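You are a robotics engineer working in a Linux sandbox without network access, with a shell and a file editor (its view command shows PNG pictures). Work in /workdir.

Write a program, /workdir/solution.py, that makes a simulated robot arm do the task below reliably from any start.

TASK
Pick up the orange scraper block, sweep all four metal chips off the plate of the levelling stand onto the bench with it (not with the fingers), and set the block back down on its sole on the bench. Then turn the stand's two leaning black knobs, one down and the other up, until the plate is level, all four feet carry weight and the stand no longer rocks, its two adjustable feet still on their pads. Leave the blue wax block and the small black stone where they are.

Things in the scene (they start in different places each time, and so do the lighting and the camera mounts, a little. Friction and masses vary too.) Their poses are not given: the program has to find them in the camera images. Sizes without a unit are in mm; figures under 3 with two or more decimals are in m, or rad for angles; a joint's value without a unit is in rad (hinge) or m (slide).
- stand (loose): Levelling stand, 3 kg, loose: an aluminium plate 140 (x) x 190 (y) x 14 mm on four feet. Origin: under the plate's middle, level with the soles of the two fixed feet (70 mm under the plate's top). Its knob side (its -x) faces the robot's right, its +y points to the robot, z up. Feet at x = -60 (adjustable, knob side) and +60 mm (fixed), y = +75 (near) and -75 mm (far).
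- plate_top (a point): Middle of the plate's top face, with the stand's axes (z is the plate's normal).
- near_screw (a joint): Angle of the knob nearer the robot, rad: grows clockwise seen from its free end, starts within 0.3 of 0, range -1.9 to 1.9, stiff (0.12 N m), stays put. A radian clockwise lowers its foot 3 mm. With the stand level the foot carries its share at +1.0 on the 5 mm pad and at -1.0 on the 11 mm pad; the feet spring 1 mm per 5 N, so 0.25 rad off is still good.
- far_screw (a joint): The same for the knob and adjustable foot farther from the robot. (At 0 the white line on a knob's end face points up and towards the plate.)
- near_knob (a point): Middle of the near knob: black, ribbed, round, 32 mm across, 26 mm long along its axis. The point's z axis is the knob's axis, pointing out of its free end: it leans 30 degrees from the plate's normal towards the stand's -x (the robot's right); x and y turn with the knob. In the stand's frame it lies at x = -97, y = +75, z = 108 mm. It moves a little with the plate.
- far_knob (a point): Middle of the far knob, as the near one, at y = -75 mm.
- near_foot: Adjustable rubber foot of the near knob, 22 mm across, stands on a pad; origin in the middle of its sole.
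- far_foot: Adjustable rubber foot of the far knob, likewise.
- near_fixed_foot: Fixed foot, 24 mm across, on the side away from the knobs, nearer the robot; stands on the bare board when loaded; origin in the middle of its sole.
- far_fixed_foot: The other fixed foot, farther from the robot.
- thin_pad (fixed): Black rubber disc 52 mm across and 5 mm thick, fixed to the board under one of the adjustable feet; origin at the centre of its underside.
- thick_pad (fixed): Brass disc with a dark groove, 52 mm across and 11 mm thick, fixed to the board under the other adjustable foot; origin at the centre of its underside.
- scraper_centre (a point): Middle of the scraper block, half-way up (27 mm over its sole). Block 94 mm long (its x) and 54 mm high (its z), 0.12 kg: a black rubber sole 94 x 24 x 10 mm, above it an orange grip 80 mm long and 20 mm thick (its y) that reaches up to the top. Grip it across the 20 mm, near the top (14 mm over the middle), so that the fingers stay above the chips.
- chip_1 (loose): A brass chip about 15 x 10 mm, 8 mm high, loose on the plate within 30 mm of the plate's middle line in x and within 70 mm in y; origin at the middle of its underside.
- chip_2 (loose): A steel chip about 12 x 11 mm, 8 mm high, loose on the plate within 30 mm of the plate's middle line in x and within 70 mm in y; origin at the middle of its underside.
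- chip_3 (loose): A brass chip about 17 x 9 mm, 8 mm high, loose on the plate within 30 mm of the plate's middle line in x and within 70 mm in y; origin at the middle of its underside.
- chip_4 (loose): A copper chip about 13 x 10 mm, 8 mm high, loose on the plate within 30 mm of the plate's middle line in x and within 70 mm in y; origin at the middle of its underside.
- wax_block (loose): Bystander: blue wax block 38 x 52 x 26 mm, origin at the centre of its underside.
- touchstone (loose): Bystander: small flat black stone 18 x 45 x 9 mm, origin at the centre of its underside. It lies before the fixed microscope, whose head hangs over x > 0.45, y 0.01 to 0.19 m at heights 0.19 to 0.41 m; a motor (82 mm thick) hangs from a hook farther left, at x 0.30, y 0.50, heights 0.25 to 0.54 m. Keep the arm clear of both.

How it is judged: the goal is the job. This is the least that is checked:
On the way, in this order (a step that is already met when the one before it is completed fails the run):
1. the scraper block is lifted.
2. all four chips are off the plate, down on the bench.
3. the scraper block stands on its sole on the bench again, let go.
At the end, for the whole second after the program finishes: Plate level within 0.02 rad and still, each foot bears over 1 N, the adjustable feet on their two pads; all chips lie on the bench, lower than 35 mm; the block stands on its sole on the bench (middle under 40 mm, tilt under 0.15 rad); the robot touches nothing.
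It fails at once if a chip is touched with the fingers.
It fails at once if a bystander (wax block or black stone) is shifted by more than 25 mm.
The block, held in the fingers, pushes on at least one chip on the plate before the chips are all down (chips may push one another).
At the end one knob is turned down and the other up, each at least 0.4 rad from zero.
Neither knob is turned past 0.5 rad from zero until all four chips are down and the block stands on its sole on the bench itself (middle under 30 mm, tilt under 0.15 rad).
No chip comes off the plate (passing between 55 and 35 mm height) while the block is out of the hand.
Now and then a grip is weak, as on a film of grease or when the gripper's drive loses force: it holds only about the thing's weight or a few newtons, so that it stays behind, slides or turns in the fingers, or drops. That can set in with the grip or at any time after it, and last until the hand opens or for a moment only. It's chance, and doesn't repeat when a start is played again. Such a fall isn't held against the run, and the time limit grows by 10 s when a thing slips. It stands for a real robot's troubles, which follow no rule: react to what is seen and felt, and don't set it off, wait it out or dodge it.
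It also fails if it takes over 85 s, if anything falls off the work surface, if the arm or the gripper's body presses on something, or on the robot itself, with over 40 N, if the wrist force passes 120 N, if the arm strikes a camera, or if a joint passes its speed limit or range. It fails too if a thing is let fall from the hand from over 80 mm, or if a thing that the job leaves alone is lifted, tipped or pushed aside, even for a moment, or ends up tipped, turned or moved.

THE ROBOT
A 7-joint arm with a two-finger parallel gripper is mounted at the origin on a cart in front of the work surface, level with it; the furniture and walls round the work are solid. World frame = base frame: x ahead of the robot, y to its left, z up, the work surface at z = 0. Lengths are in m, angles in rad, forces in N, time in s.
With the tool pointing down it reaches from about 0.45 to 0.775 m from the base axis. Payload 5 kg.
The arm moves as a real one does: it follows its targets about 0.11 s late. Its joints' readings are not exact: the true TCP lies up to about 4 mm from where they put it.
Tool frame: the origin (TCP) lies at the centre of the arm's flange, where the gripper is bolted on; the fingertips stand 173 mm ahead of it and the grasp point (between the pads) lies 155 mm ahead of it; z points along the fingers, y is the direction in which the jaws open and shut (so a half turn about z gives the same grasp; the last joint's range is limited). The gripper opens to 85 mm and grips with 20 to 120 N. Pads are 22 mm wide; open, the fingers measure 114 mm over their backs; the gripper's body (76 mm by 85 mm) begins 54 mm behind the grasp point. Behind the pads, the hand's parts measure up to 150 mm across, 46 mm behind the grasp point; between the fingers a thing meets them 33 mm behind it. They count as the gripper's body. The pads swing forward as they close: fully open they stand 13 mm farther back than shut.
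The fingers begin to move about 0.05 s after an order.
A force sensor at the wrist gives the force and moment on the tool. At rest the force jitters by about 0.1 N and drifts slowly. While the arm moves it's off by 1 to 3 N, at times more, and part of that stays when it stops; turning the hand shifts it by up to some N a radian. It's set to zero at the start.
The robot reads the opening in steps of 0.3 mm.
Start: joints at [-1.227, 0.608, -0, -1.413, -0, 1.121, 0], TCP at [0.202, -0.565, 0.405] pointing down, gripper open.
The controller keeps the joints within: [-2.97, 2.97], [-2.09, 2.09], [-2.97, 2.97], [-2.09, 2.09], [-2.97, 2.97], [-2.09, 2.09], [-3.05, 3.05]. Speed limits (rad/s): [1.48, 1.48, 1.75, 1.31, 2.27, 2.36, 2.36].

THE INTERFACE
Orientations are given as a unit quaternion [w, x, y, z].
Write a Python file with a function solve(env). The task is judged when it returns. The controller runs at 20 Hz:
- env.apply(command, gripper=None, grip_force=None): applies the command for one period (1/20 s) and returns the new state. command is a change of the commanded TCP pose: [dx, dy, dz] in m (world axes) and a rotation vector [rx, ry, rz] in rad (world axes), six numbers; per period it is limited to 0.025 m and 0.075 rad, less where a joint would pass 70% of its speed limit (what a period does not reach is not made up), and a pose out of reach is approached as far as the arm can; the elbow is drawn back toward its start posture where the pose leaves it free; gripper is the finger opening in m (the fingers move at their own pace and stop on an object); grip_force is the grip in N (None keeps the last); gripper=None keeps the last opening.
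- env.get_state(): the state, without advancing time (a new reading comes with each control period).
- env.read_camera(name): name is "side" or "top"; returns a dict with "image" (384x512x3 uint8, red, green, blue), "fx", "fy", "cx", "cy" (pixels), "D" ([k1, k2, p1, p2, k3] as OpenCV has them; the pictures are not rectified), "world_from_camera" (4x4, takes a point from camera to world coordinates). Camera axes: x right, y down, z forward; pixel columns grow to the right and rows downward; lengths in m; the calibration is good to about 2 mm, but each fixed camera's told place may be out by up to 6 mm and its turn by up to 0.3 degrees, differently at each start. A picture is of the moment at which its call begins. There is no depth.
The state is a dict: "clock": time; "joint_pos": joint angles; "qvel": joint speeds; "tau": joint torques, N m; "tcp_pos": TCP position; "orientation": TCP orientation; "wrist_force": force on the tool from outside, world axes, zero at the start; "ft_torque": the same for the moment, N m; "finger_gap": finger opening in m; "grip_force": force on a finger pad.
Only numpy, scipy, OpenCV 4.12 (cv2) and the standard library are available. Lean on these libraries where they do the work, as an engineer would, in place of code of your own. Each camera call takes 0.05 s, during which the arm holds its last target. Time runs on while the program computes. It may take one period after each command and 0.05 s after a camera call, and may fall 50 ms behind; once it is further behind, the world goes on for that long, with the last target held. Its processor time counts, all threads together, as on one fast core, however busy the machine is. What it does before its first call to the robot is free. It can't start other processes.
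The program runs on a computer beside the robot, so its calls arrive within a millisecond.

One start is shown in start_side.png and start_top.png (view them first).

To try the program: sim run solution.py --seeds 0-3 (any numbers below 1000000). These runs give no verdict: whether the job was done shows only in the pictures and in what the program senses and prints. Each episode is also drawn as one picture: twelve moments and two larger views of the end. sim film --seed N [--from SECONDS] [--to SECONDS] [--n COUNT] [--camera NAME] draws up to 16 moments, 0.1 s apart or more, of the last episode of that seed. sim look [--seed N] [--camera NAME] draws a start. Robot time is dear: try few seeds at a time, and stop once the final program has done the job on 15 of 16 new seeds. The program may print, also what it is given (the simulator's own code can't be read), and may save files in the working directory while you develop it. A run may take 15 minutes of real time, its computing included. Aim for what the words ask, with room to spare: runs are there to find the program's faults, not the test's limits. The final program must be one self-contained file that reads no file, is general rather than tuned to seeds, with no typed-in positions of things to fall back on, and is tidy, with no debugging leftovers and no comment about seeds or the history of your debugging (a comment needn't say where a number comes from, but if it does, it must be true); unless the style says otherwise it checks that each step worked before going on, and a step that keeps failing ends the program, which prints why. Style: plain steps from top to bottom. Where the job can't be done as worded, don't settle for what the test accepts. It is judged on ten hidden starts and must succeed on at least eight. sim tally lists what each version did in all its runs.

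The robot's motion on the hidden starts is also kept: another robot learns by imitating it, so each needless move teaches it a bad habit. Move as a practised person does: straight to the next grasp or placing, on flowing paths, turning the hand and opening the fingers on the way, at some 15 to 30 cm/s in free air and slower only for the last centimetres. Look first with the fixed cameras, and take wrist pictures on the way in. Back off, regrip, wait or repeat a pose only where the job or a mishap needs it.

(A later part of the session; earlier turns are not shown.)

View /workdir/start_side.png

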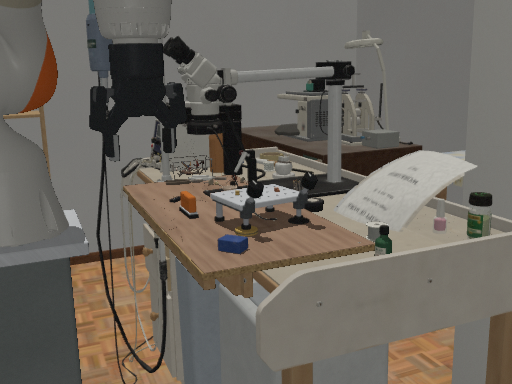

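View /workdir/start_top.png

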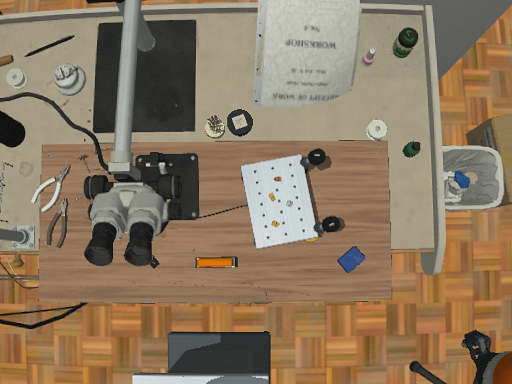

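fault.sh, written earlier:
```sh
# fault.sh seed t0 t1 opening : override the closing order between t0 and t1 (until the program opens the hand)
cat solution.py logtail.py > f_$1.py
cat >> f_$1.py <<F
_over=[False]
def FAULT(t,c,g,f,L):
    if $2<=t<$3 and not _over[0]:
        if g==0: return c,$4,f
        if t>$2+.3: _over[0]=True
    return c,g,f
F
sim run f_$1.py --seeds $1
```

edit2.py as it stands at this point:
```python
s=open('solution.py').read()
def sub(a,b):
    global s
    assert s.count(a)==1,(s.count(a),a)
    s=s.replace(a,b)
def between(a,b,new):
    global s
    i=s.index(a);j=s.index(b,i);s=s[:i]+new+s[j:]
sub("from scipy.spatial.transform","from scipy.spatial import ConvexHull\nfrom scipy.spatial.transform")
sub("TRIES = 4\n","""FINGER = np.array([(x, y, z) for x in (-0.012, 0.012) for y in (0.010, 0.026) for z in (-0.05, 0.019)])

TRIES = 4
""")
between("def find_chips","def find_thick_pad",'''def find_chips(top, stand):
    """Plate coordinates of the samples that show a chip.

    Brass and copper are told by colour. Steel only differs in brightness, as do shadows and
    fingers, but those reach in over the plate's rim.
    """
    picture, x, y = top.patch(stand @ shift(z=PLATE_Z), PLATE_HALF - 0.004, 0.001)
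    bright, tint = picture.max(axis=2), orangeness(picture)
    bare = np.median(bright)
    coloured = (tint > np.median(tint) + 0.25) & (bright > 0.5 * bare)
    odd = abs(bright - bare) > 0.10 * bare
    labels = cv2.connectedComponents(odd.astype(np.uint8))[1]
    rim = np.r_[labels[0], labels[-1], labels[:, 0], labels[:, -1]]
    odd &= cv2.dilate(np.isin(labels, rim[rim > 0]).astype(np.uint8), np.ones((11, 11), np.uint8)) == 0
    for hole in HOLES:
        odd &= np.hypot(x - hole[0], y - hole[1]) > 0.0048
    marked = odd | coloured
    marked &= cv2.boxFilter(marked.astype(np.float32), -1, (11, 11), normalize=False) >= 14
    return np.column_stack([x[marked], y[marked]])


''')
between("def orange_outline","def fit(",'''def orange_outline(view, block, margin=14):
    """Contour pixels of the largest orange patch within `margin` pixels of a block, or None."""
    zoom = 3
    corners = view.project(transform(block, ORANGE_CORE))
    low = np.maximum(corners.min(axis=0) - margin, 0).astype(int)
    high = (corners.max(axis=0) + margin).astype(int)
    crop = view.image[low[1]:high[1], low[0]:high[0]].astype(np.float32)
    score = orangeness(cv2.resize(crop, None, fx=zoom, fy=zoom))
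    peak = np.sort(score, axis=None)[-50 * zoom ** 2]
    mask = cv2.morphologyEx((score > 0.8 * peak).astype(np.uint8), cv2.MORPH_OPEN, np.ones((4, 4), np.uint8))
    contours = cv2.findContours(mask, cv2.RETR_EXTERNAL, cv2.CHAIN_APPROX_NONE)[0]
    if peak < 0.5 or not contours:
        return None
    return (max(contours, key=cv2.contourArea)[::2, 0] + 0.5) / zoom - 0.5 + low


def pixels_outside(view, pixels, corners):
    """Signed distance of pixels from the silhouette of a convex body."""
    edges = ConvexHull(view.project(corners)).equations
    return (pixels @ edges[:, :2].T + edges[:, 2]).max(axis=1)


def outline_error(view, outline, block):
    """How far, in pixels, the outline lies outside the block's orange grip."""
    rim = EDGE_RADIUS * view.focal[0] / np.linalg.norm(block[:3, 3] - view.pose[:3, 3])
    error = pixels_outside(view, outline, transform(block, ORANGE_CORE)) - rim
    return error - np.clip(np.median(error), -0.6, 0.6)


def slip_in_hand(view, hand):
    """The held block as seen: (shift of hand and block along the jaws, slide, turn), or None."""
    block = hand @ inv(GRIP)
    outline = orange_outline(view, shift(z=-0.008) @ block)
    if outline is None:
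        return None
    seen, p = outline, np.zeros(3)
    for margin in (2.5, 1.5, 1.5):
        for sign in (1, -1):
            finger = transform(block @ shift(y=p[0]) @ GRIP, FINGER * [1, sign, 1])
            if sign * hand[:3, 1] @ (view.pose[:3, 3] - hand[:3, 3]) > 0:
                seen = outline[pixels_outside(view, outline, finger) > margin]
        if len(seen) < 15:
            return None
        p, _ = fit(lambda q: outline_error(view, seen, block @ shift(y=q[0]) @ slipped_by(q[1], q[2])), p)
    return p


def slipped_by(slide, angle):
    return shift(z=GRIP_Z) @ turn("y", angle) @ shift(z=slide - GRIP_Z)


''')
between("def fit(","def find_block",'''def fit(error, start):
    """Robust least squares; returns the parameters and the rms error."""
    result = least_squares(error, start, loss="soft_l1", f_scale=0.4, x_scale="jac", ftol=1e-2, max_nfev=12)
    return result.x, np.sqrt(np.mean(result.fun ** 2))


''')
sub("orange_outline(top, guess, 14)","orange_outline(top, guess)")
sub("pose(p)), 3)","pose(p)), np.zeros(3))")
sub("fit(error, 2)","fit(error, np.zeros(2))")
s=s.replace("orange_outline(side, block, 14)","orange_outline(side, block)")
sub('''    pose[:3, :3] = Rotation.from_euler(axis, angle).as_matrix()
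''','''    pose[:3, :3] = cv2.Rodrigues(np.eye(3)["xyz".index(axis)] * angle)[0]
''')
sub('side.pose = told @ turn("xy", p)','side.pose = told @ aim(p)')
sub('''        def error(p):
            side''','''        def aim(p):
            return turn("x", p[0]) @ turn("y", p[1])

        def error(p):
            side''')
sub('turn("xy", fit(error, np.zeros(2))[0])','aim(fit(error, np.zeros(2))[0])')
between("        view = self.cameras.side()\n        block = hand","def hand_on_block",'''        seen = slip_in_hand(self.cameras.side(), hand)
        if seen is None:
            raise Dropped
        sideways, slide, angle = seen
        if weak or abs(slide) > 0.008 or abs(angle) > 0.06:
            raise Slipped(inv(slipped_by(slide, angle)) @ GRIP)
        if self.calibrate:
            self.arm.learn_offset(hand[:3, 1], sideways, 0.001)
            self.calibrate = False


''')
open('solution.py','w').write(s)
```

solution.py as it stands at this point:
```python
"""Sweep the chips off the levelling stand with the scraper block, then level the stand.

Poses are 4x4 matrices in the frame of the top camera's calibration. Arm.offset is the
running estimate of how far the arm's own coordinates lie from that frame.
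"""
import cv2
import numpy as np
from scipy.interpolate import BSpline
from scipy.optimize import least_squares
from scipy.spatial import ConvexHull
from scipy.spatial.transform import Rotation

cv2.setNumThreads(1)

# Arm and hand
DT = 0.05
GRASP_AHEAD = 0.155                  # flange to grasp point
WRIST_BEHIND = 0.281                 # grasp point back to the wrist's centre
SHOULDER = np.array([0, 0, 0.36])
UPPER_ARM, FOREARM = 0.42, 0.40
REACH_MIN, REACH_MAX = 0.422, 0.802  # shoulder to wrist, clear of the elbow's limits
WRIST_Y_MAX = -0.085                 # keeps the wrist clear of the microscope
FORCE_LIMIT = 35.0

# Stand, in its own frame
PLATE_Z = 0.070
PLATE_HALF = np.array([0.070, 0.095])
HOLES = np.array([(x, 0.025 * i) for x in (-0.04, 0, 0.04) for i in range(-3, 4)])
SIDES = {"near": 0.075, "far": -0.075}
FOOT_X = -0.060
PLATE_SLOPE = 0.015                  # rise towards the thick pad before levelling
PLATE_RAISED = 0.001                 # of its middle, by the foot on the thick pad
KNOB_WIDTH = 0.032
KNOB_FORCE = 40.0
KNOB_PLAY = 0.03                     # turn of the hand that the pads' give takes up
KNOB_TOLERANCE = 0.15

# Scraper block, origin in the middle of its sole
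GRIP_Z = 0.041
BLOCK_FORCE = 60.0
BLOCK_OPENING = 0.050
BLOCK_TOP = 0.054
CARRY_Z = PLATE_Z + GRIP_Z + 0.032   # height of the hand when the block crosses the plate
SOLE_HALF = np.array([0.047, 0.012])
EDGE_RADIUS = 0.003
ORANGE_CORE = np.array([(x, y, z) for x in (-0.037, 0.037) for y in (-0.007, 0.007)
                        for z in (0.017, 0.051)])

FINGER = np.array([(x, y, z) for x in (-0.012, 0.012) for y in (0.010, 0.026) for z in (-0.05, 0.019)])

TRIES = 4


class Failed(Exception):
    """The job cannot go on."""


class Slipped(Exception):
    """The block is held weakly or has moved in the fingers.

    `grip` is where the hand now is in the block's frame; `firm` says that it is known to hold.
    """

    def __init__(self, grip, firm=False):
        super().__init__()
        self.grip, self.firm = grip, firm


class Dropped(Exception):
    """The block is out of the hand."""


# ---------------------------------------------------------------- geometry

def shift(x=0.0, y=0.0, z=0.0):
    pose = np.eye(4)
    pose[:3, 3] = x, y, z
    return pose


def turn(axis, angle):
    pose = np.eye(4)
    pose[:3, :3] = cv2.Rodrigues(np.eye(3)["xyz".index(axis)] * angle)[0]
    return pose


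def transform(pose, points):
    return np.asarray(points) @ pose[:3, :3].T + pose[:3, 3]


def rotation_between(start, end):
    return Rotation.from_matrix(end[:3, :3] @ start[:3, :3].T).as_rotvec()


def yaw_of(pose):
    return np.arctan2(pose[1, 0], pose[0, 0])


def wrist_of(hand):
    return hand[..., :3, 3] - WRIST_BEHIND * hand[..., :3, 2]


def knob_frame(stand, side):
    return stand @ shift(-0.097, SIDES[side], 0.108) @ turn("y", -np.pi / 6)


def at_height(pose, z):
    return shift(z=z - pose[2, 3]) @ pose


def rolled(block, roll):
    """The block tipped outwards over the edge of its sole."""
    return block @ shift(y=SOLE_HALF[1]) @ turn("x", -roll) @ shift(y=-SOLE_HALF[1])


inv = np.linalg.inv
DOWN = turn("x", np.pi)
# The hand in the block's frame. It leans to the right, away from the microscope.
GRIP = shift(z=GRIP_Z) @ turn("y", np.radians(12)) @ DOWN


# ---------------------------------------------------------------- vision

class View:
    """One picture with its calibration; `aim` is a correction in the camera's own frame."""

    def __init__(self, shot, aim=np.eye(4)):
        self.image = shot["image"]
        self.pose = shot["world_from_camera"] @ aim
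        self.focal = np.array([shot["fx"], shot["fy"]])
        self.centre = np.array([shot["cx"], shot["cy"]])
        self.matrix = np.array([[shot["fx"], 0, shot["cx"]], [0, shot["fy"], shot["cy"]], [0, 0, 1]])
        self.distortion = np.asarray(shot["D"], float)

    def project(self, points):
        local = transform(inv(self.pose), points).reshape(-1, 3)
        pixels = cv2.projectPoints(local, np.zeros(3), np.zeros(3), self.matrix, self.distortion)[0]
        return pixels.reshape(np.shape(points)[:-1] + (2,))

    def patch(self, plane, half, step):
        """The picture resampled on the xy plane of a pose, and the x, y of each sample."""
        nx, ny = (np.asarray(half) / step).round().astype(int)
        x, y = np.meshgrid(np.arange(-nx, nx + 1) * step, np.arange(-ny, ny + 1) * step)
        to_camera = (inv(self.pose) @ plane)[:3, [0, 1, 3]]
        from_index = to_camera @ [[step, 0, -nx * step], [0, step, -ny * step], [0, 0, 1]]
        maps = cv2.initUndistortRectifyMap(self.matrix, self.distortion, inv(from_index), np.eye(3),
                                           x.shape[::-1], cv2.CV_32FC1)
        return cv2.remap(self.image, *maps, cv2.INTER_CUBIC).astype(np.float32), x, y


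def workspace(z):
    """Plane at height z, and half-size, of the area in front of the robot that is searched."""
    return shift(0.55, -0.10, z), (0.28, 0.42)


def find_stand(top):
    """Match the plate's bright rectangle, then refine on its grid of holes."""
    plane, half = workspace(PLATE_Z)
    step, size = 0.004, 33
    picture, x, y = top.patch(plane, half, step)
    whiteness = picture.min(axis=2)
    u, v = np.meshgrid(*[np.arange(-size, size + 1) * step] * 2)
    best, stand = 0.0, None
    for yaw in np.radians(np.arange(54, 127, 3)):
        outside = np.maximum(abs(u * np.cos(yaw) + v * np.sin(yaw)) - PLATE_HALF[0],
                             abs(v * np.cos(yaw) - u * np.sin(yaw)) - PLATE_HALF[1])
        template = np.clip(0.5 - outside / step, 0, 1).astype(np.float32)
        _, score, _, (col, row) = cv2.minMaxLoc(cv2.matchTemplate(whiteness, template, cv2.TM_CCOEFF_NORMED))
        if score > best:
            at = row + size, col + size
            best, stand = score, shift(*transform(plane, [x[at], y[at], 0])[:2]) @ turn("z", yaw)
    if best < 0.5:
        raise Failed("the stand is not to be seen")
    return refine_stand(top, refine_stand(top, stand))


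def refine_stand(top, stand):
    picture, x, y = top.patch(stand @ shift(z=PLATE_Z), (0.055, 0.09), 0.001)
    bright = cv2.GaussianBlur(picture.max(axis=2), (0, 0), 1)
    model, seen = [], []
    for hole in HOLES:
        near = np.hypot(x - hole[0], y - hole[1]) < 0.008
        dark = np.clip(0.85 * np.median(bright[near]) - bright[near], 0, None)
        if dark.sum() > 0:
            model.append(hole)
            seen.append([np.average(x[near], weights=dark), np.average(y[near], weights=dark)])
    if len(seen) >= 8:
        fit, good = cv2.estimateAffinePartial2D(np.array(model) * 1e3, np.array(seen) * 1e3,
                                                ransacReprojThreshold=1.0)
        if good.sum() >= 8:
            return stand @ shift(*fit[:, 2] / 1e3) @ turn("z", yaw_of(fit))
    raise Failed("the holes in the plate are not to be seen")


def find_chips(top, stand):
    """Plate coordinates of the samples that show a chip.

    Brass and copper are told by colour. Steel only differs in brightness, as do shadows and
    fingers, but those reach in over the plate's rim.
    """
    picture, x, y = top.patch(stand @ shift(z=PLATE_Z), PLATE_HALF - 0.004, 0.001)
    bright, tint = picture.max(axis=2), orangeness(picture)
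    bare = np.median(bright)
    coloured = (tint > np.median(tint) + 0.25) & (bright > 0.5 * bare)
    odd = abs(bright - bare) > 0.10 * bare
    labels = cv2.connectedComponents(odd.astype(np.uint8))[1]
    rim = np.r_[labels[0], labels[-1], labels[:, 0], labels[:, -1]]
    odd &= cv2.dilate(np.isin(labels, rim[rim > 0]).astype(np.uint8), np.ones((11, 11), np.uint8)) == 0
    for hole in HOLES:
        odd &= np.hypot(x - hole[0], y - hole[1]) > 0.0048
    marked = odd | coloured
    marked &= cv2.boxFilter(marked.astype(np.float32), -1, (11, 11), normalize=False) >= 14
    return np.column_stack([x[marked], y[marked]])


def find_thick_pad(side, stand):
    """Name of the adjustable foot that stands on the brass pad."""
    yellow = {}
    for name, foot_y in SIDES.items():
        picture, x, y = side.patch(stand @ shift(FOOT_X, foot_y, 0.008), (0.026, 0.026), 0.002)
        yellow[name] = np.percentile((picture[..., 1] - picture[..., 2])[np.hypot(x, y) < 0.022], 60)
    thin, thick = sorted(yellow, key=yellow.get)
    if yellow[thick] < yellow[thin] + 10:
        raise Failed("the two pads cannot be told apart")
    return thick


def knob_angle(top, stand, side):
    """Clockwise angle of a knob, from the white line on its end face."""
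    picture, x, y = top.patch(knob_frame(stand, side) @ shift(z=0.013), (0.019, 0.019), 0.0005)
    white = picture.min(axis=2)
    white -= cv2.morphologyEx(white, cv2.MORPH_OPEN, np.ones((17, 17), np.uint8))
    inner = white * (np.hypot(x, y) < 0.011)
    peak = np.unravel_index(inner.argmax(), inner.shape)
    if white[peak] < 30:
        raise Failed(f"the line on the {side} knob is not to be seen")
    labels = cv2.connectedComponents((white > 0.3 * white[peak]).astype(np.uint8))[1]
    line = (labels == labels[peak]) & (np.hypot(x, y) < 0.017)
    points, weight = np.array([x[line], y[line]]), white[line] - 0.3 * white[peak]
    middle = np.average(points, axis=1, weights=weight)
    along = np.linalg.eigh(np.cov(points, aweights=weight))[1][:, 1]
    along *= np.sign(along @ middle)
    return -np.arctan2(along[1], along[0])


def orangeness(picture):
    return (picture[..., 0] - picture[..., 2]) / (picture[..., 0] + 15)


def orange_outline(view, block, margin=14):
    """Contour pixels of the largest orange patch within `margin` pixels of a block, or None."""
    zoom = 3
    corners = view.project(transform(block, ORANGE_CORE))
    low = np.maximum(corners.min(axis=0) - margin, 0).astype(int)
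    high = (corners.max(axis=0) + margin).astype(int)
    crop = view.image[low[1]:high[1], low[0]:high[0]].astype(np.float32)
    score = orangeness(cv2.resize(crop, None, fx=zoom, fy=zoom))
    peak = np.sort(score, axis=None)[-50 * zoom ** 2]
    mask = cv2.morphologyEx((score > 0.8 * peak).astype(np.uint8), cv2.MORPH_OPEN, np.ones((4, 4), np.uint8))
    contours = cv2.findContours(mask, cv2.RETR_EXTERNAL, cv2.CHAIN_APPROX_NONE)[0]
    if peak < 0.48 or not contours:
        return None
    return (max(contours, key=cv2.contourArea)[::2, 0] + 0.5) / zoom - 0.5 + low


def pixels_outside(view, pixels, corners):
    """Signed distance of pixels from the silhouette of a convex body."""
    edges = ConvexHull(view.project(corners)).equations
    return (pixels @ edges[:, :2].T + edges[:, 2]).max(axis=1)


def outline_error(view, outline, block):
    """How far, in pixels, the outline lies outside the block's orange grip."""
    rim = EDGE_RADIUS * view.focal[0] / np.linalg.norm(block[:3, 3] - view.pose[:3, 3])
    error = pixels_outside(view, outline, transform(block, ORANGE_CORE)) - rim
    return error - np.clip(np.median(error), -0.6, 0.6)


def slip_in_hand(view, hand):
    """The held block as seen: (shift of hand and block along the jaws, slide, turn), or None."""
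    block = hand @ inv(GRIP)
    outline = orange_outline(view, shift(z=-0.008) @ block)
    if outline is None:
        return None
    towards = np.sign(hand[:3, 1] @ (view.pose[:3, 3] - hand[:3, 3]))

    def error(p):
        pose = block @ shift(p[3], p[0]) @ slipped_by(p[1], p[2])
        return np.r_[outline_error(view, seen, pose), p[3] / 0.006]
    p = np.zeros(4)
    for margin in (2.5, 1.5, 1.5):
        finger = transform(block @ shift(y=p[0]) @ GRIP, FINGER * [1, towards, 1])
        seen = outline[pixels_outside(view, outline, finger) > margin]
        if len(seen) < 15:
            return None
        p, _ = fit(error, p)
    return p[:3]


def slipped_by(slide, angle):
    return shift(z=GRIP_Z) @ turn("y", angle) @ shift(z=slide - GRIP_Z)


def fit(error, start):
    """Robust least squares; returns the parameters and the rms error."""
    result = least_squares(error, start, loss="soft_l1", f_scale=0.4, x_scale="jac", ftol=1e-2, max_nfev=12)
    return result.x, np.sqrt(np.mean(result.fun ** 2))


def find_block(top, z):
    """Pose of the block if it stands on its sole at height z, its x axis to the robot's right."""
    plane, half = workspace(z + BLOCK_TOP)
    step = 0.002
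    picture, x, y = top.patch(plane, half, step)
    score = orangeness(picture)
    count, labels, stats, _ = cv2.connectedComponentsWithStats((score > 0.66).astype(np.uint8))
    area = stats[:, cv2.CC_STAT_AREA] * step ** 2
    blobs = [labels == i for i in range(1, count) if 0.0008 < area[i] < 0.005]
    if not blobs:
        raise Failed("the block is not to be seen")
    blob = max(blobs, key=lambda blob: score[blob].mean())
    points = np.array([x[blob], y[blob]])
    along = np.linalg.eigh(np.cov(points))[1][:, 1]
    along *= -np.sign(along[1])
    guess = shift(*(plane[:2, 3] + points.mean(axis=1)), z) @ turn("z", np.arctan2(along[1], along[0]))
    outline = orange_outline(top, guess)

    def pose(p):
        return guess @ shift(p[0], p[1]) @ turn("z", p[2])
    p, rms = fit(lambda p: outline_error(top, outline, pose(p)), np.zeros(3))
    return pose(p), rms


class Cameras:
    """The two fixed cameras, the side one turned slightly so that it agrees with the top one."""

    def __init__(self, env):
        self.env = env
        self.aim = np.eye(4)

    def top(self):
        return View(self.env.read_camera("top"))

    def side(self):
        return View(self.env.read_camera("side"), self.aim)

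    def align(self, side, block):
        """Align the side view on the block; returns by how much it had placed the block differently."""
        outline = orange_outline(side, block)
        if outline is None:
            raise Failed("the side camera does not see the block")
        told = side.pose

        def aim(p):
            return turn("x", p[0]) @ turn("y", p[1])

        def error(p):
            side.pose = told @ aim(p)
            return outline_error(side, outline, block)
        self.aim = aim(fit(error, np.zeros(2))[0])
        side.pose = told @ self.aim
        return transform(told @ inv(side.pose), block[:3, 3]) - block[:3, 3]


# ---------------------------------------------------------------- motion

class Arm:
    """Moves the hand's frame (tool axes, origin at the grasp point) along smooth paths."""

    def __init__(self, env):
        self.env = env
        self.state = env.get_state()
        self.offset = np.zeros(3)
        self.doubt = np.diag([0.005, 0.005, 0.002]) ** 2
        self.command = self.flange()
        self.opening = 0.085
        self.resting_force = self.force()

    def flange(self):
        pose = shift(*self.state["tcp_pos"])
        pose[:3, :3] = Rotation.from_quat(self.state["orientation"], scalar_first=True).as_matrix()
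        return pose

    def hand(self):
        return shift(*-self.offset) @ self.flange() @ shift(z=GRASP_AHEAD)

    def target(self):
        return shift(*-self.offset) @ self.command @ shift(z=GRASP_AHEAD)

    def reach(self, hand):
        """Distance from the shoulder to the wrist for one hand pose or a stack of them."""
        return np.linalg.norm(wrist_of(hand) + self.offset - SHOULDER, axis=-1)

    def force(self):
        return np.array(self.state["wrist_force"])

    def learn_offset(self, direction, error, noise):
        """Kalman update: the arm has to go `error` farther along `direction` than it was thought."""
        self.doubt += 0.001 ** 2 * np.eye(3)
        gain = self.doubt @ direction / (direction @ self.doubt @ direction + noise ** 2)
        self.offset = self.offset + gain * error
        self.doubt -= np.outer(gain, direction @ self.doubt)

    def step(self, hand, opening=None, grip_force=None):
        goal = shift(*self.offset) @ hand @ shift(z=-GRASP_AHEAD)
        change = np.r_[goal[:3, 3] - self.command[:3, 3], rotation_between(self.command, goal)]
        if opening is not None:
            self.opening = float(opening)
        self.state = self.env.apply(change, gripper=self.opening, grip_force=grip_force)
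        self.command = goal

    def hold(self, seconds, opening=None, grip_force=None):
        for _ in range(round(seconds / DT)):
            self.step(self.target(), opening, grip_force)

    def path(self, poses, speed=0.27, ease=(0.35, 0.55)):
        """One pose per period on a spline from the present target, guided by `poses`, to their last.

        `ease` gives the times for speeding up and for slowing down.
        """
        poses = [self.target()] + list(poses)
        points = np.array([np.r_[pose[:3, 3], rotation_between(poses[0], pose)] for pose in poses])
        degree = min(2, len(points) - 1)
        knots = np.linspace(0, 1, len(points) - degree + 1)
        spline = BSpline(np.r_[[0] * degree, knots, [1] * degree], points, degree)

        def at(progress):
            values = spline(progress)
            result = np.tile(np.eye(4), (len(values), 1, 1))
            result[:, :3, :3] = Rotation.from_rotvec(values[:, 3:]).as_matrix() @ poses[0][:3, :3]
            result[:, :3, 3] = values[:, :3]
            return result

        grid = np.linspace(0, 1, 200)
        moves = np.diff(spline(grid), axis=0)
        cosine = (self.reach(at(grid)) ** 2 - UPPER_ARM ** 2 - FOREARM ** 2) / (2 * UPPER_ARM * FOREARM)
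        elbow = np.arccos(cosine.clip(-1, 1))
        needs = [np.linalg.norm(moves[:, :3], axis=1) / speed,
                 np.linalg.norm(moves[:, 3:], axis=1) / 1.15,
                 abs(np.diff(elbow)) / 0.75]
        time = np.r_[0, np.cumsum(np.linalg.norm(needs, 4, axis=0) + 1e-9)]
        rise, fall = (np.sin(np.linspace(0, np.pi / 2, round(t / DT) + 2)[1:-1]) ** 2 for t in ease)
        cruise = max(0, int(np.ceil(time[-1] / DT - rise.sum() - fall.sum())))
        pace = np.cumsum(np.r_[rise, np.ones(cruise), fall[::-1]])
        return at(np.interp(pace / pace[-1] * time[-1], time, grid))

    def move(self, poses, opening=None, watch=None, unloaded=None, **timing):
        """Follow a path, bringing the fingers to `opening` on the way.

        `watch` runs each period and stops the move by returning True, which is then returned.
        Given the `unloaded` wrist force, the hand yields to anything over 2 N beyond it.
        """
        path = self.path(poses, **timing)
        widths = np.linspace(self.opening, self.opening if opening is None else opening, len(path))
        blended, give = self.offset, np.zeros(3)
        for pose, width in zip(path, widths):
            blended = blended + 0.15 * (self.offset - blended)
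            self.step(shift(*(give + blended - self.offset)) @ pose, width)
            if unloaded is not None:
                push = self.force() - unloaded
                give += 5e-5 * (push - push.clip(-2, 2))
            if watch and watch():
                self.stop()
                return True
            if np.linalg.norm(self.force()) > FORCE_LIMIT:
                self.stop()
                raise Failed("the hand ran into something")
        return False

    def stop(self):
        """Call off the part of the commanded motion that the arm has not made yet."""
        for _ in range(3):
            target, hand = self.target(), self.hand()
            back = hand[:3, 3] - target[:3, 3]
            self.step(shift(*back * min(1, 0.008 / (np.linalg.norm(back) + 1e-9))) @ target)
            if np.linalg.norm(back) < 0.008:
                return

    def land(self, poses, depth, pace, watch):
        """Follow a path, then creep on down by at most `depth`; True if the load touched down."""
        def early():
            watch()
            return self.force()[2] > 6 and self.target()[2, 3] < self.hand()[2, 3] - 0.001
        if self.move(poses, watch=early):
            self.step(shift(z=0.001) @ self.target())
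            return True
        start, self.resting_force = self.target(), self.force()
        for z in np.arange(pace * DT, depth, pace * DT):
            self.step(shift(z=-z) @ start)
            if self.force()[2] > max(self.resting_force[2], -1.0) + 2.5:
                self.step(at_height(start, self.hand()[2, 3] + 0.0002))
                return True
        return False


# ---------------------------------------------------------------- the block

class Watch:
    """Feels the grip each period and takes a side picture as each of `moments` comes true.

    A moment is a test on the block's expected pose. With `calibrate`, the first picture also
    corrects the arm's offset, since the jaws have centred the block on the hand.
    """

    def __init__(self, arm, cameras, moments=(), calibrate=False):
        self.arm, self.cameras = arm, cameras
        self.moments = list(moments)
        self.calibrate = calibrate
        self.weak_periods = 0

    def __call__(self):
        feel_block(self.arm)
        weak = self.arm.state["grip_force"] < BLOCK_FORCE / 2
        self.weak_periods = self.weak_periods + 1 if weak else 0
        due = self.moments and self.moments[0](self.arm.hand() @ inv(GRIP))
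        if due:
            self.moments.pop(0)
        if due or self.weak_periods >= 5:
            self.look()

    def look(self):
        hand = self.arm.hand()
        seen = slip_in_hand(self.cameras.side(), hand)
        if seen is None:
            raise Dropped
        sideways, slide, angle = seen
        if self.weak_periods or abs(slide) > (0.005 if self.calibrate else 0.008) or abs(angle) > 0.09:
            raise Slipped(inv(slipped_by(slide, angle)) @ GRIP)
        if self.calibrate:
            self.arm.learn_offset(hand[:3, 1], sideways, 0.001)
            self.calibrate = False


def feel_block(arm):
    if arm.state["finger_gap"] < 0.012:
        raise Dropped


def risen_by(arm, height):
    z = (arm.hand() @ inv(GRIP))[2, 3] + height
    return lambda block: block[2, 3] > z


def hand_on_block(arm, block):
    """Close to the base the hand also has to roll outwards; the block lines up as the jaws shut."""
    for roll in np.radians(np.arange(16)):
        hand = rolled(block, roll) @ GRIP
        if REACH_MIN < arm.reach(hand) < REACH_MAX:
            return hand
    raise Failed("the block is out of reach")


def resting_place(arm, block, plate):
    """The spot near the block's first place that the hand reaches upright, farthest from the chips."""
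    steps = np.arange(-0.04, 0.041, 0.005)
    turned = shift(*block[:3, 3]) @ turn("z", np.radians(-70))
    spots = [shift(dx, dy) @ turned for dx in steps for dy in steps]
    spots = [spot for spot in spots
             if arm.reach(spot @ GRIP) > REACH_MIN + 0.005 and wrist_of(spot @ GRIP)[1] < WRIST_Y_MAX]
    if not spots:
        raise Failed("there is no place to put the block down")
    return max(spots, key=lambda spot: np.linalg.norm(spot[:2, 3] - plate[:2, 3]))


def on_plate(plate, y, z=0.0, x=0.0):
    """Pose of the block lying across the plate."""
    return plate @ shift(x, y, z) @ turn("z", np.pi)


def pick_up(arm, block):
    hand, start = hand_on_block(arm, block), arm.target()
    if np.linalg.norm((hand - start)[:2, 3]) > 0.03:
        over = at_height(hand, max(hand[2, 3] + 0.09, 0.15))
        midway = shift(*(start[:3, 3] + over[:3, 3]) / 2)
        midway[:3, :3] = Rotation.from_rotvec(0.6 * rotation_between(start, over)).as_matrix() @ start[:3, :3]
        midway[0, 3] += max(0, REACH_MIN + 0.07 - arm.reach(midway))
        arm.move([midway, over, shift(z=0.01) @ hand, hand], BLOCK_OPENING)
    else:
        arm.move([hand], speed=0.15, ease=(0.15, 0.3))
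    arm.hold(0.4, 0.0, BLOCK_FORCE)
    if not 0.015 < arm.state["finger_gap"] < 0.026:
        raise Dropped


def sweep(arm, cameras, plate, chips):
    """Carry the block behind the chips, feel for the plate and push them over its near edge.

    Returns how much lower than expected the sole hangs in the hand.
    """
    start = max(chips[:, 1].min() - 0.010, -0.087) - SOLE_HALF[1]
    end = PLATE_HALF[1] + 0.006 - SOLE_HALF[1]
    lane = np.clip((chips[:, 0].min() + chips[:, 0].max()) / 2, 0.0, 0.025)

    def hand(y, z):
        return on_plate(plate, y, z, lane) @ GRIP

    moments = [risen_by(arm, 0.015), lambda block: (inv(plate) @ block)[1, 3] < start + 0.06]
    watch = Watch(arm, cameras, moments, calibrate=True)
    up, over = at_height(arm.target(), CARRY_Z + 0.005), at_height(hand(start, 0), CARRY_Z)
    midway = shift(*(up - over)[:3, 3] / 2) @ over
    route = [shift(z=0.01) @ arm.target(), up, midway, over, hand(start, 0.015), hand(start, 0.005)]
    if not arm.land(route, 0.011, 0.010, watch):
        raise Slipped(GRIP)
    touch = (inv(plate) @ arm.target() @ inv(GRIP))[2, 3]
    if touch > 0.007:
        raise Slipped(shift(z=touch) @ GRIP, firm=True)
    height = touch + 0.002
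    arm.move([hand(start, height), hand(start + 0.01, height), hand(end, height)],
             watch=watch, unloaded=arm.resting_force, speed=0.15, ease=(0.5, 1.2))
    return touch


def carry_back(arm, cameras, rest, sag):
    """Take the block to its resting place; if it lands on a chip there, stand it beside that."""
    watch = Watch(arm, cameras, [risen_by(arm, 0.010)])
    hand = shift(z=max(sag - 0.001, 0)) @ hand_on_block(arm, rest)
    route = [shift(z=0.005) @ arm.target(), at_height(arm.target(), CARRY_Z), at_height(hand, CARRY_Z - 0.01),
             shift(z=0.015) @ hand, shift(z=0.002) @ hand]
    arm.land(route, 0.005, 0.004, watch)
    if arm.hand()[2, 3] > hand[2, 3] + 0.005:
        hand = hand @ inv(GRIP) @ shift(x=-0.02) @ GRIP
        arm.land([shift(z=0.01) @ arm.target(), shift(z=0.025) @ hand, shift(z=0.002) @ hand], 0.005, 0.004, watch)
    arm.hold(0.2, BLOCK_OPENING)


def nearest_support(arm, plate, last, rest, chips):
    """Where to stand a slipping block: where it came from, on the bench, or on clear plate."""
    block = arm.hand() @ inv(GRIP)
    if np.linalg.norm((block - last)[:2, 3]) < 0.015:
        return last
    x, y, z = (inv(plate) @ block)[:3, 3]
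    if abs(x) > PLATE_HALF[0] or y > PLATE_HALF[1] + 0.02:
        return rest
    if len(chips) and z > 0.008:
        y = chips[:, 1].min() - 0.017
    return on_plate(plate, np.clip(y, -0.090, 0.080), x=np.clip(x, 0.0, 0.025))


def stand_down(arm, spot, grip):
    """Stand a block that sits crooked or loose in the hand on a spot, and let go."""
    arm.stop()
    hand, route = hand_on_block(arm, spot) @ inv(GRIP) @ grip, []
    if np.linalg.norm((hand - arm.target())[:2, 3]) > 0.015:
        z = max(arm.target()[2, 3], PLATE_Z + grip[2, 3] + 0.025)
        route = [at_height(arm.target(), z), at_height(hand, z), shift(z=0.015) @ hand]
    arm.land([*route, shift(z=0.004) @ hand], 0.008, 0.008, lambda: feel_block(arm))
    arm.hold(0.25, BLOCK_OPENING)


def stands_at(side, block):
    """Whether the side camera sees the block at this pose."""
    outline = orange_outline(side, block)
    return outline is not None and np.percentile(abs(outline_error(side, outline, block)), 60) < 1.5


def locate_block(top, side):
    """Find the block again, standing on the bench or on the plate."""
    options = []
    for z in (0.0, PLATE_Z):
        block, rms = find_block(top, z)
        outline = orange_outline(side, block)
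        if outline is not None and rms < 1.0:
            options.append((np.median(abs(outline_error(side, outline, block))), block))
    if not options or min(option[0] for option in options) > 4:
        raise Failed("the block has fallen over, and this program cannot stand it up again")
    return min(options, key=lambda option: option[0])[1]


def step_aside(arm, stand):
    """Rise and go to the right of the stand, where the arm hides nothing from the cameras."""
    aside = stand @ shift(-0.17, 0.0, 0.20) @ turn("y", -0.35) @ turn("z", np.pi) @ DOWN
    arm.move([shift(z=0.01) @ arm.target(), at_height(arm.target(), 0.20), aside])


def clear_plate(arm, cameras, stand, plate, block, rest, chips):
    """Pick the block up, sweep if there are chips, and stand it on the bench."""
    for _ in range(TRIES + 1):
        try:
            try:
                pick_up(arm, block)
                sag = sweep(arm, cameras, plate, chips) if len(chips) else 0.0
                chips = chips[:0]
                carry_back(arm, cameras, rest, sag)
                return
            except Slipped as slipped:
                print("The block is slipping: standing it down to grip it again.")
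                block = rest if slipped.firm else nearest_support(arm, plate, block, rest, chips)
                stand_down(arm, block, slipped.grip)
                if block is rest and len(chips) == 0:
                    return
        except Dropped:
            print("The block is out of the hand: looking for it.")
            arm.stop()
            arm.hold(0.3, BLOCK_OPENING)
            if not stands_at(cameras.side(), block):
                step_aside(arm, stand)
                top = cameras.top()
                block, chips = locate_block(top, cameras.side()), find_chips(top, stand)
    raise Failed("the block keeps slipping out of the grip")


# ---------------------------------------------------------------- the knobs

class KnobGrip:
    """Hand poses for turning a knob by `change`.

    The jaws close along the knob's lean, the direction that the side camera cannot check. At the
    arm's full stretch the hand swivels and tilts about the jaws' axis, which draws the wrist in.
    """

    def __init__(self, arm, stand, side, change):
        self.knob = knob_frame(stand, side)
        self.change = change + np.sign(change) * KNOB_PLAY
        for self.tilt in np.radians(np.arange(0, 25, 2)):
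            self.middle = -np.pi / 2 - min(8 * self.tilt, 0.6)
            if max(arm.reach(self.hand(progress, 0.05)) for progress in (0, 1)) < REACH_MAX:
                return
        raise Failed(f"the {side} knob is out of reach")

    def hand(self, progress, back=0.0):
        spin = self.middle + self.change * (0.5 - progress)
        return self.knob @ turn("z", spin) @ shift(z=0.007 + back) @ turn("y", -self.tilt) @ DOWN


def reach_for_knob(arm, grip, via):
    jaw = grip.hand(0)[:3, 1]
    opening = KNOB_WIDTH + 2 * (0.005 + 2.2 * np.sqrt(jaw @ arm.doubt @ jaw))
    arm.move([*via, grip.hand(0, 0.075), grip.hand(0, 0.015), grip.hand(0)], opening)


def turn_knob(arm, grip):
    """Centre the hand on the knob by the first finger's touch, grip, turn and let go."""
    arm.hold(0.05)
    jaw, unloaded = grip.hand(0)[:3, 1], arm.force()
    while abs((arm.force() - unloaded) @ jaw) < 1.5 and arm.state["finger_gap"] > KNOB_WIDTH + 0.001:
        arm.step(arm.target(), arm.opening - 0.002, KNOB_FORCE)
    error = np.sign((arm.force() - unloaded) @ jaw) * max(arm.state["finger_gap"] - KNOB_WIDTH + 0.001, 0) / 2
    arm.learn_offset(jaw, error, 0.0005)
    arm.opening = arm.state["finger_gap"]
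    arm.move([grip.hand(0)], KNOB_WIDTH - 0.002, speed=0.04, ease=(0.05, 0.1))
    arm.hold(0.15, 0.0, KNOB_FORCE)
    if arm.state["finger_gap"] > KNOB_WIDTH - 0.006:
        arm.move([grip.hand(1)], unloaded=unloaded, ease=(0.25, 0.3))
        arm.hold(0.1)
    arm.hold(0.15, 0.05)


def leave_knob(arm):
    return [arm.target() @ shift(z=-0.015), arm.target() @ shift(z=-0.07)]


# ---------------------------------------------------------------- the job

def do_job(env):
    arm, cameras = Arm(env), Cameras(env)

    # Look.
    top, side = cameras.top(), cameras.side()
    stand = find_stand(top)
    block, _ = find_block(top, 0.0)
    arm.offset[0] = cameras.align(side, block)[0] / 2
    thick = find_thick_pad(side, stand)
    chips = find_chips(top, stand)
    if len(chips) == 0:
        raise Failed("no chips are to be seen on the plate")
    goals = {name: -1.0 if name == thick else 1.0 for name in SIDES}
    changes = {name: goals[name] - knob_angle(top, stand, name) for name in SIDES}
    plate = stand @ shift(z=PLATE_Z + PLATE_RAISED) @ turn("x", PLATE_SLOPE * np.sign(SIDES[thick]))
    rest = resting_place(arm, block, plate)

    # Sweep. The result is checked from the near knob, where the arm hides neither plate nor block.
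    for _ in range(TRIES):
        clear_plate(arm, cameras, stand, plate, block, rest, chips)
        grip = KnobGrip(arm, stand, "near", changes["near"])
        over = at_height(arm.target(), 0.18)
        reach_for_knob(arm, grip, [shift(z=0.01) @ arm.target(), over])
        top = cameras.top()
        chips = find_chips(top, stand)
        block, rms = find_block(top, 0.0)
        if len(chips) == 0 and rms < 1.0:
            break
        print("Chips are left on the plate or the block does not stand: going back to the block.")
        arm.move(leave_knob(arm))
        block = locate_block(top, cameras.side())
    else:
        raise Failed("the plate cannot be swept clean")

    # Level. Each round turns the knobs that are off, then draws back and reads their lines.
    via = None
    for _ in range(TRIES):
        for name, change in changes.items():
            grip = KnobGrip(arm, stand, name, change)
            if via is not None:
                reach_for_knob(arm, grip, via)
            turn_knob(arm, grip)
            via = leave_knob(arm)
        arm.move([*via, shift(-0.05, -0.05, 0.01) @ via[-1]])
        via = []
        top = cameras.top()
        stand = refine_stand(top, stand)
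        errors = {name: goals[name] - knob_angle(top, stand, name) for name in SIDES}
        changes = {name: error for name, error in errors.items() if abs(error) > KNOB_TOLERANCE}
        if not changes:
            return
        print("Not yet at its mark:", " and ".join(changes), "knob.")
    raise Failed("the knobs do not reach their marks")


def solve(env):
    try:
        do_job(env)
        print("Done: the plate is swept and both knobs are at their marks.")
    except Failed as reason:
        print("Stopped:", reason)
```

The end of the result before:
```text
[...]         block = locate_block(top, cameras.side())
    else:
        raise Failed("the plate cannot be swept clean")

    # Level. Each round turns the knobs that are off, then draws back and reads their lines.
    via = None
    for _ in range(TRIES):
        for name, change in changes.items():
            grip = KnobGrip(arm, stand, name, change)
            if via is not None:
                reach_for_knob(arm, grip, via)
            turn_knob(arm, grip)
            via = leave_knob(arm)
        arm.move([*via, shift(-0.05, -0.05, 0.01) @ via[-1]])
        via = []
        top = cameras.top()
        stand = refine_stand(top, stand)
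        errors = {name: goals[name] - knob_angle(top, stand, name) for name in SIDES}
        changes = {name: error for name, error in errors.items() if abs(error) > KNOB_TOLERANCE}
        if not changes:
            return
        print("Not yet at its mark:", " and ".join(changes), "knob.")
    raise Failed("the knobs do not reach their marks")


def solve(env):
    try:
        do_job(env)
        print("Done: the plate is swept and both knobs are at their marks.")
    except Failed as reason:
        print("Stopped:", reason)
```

```bash
cd /workdir; cat > edit7.py <<'E'
exec(open('edit2.py').read().split('sub("from scipy')[0])
sub('''        self.focal = np.array([shot["fx"], shot["fy"]])
        self.centre = np.array([shot["cx"], shot["cy"]])
''','''        self.focal = shot["fx"]
''')
sub("view.focal[0]","view.focal")
sub('''        fit, good = cv2.estimateAffinePartial2D(np.array(model) * 1e3, np.array(seen) * 1e3,
                                                ransacReprojThreshold=1.0)''','''        move, good = cv2.estimateAffinePartial2D(np.array(model) * 1e3, np.array(seen) * 1e3,
                                                 ransacReprojThreshold=1.0)''')
sub('shift(*fit[:, 2] / 1e3) @ turn("z", yaw_of(fit))','shift(*move[:, 2] / 1e3) @ turn("z", yaw_of(move))')
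sub('''def refine_stand(top, stand):
''','''def refine_stand(top, stand):
    """Correct the stand's pose by a few millimetres, from where the plate's holes are seen."""
''')
o='''def orangeness(picture):
    return (picture[..., 0] - picture[..., 2]) / (picture[..., 0] + 15)


'''
sub(o,"");sub("def workspace(z):",o+"def workspace(z):")
o='''def slipped_by(slide, angle):
    return shift(z=GRIP_Z) @ turn("y", angle) @ shift(z=slide - GRIP_Z)


'''
sub(o,"");sub("inv = np.linalg.inv\n",o.replace(":\n",':\n    """The block slid upwards and turned about the grasp point, in its own frame."""\n',1)+"inv = np.linalg.inv\n")
between("EDGE_RADIUS = 0.003","TRIES = 4",'''EDGE_RADIUS = 0.003                  # the orange grip is this core, rounded off by this radius
ORANGE_CORE = np.array([(x, y, z) for x in (-0.037, 0.037) for y in (-0.007, 0.007)
                        for z in (0.017, 0.051)])
# A box round one finger that holds the block, in the hand's frame
FINGER = np.array([(x, y, z) for x in (-0.012, 0.012) for y in (0.010, 0.026) for z in (-0.05, 0.019)])

''')
sub("# turn of the hand that the pads' give takes up","# added to each turn: the knob lags the hand a little")
sub('''    """The held block as seen: (shift of hand and block along the jaws, slide, turn), or None."""''','''    """The held block as seen: (shift of hand and block along the jaws, slide, turn), or None.

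    Outline points at the finger that faces the camera are left out. A fourth, restrained
    parameter takes up a shift along the block's length.
    """''')
sub('''        """Follow a path, then creep on down by at most `depth`; True if the load touched down."""''','''        """Follow a path, then creep on down by at most `depth`; True if the load touched down.

        The wrist force before the creep is kept as `resting_force`.
        """''')
sub("The jaws close along the knob's lean, the direction that the side camera cannot check. At the\n    arm's full stretch the hand swivels and tilts about the jaws' axis, which draws the wrist in.",
    "The jaws close roughly along the knob's lean, the direction that the side camera cannot check.\n    At full stretch the hand swivels and tilts about the jaws' axis, which draws the wrist in.")
between("    while abs((arm.force()","    arm.opening = arm.state",'''    error = 0.0
    while arm.state["finger_gap"] > KNOB_WIDTH + 0.001 and arm.opening > KNOB_WIDTH - 0.006:
        arm.step(arm.target(), arm.opening - 0.002, KNOB_FORCE)
        push = (arm.force() - unloaded) @ jaw
        if abs(push) > 1.5:
            error = np.sign(push) * max(arm.state["finger_gap"] - KNOB_WIDTH + 0.001, 0) / 2
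            break
    arm.learn_offset(jaw, error, 0.0005)
''')
sub('''        top = cameras.top()
        chips = find_chips(top, stand)
        block, rms''','''        top = cameras.top()
        stand = refine_stand(top, stand)
        chips = find_chips(top, stand)
        block, rms''')
sub("    via = None\n","    via = None                       # the hand is already at the near knob\n")
sub("def reach_for_knob(arm, grip, via):\n",'def reach_for_knob(arm, grip, via):\n    """Come in along the knob\'s axis, the fingers as wide as the doubt about its place asks."""\n')
sub("def pick_up(arm, block):\n",'def pick_up(arm, block):\n    """Go to the block, from above unless the hand is already over it, and close on it."""\n')
sub("    # Look.\n","    # Look. The arm starts out trusting both cameras equally for the forward direction.\n")
open('solution.py','w').write(s)
E
python3 edit7.py; python3 kin.py | tail -3
(sh fault.sh 3 4.9 5.3 0.023 > o2 & sh fault.sh 6 7.2 12 0.0215 > o3 & sh fault.sh 1 3.0 9 0.026 > o4 ; wait); cat o2 o3 o4
```

```text
rmin rmax knob block-plate hand-plate wy tilt dp dr T restclear
[ 0.42   0.705  0.007  0.018 -0.002 -0.092  0.     0.013  0.054 18.15   0.022]
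[ 0.429  0.804  0.009  0.112  0.027 -0.086 18.     0.015  0.057 21.3    0.113]
seed 3: ran (10.9 s)
  peaks (forces smoothed over 0.04 s; joint_speed as a share of its limit): {'wrist_N': 20.37, 'joint_speed': 0.52}
  printed:
    The block is slipping: standing it down to grip it again.
    The block is out of the hand: looking for it.
    Stopped: the block has fallen over, and this program cannot stand it up again
    WEAK 7.65 7.65 1
    maxF at 7.45; q4 -2.00..-0.89; track err 1.9
    0.0 find_stand [ 0.538 -0.218] 2 | 0.0 find_block [ 0.417 -0.062  0.   ] -81 rms 0.25 | 0.0 find_chips 704 | 0.0 knob_angle near 0.00 | 0.0 knob_angle far -0.05 | 3.8 slip_in_hand [ -3.8  -0.7 -14.3] | 3.8 learn_offset -3.8 -> [ 4.7  0.6 -0. ] | 4.8 slip_in_hand [-1.4 -0.6 -7.6] | 5.2 slip_in_hand [-13.2 -19.3 -17.9] | 6.5 land True 95.4 | 9.5 find_block [ 0.625 -0.183  0.   ] -97 rms 1.76 | 9.5 find_block [ 0.614 -0.179  0.07 ] -97 rms 1.69
    log logs/1799223324_cc81.pkl
seed 3 drawn, picture: /workdir/pics/film_35_3.png
1 run
seed 6: ran (28.15 s)
  peaks (forces smoothed over 0.04 s; joint_speed as a share of its limit): {'wrist_N': 14.77, 'joint_speed': 0.61}
  printed:
    The block is slipping: standing it down to grip it again.
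    Done: the plate is swept and both knobs are at their marks.
    maxF at 3.40; q4 -2.06..-0.53; track err 2.0
    0.0 find_stand [ 0.559 -0.208] -3 | 0.0 find_block [ 0.404 -0.048  0.   ] -94 rms 0.29 | 0.0 find_chips 652 | 0.0 knob_angle near 0.19 | 0.0 knob_angle far -0.24 | 3.8 slip_in_hand [-2.2 -0.2 19. ] | 3.8 learn_offset -2.2 -> [ 4.  -0.2 -0. ] | 5.2 slip_in_hand [-1.8  0.1 16.3] | 6.6 land True 71.1 | 7.5 slip_in_hand [-0.9 -1.8  6. ] | 9.5 land False 70.3 | 10.9 slip_in_hand [-1.3 -0.8  4.2] | 10.9 learn_offset -1.3 -> [4.9 0.1 0.1] | 11.1 slip_in_hand [-1.  -0.4 21.1] | 12.4 land True 71.5 | 14.6 sweep sag -0.3 slope -0.015 | 14.9 slip_in_hand [ 1.1 -0.5 23.3] | 16.6 land True 0.9 | 19.5 find_chips 0 | 19.5 find_block [ 0.395 -0.033  0.   ] -70 rms 0.26 | 20.4 learn_offset 0.0 -> [4.9 0.1 0.1] | 24.2 learn_offset 0.2 -> [ 4.7 -0.   0. ] | 26.8 knob_angle near 0.97 | 26.8 knob_angle far -1.03
    log logs/1799223334_a96f.pkl
seed 6 drawn, picture: /workdir/pics/film_37_6.png
1 run
seed 1: ran (25.65 s)
  peaks (forces smoothed over 0.04 s; joint_speed as a share of its limit): {'wrist_N': 16.06, 'joint_speed': 0.58}
  printed:
    The block is slipping: standing it down to grip it again.
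    Done: the plate is swept and both knobs are at their marks.
    maxF at 13.85; q4 -2.05..-0.48; track err 2.0
    0.0 find_stand [ 0.553 -0.166] 10 | 0.0 find_block [ 0.424 -0.042  0.   ] -83 rms 0.29 | 0.0 find_chips 767 | 0.0 knob_angle near 0.01 | 0.0 knob_angle far -0.12 | 3.7 slip_in_hand [-0.8 -7.5 11.3] | 5.7 land False 4.7 | 7.2 slip_in_hand [-1.  -0.2 13.4] | 7.2 learn_offset -1.0 -> [ 6.5  0.1 -0. ] | 8.2 slip_in_hand [ 0.6  0.  35.1] | 9.6 land True 71.5 | 11.7 sweep sag -0.2 slope -0.015 | 12.0 slip_in_hand [ 2.9 -1.1 24.7] | 13.8 land True -0.0 | 16.9 find_chips 0 | 16.9 find_block [ 0.391 -0.037  0.   ] -70 rms 0.30 | 17.4 learn_offset 7.0 -> [ 7.9 -8.3 -1.1] | 21.6 learn_offset 0.2 -> [ 7.8 -8.4 -1.2] | 24.3 knob_angle near 1.05 | 24.3 knob_angle far -0.96
    log logs/1799223331_ac49.pkl
seed 1 drawn, picture: /workdir/pics/film_36_1.png
1 run
```

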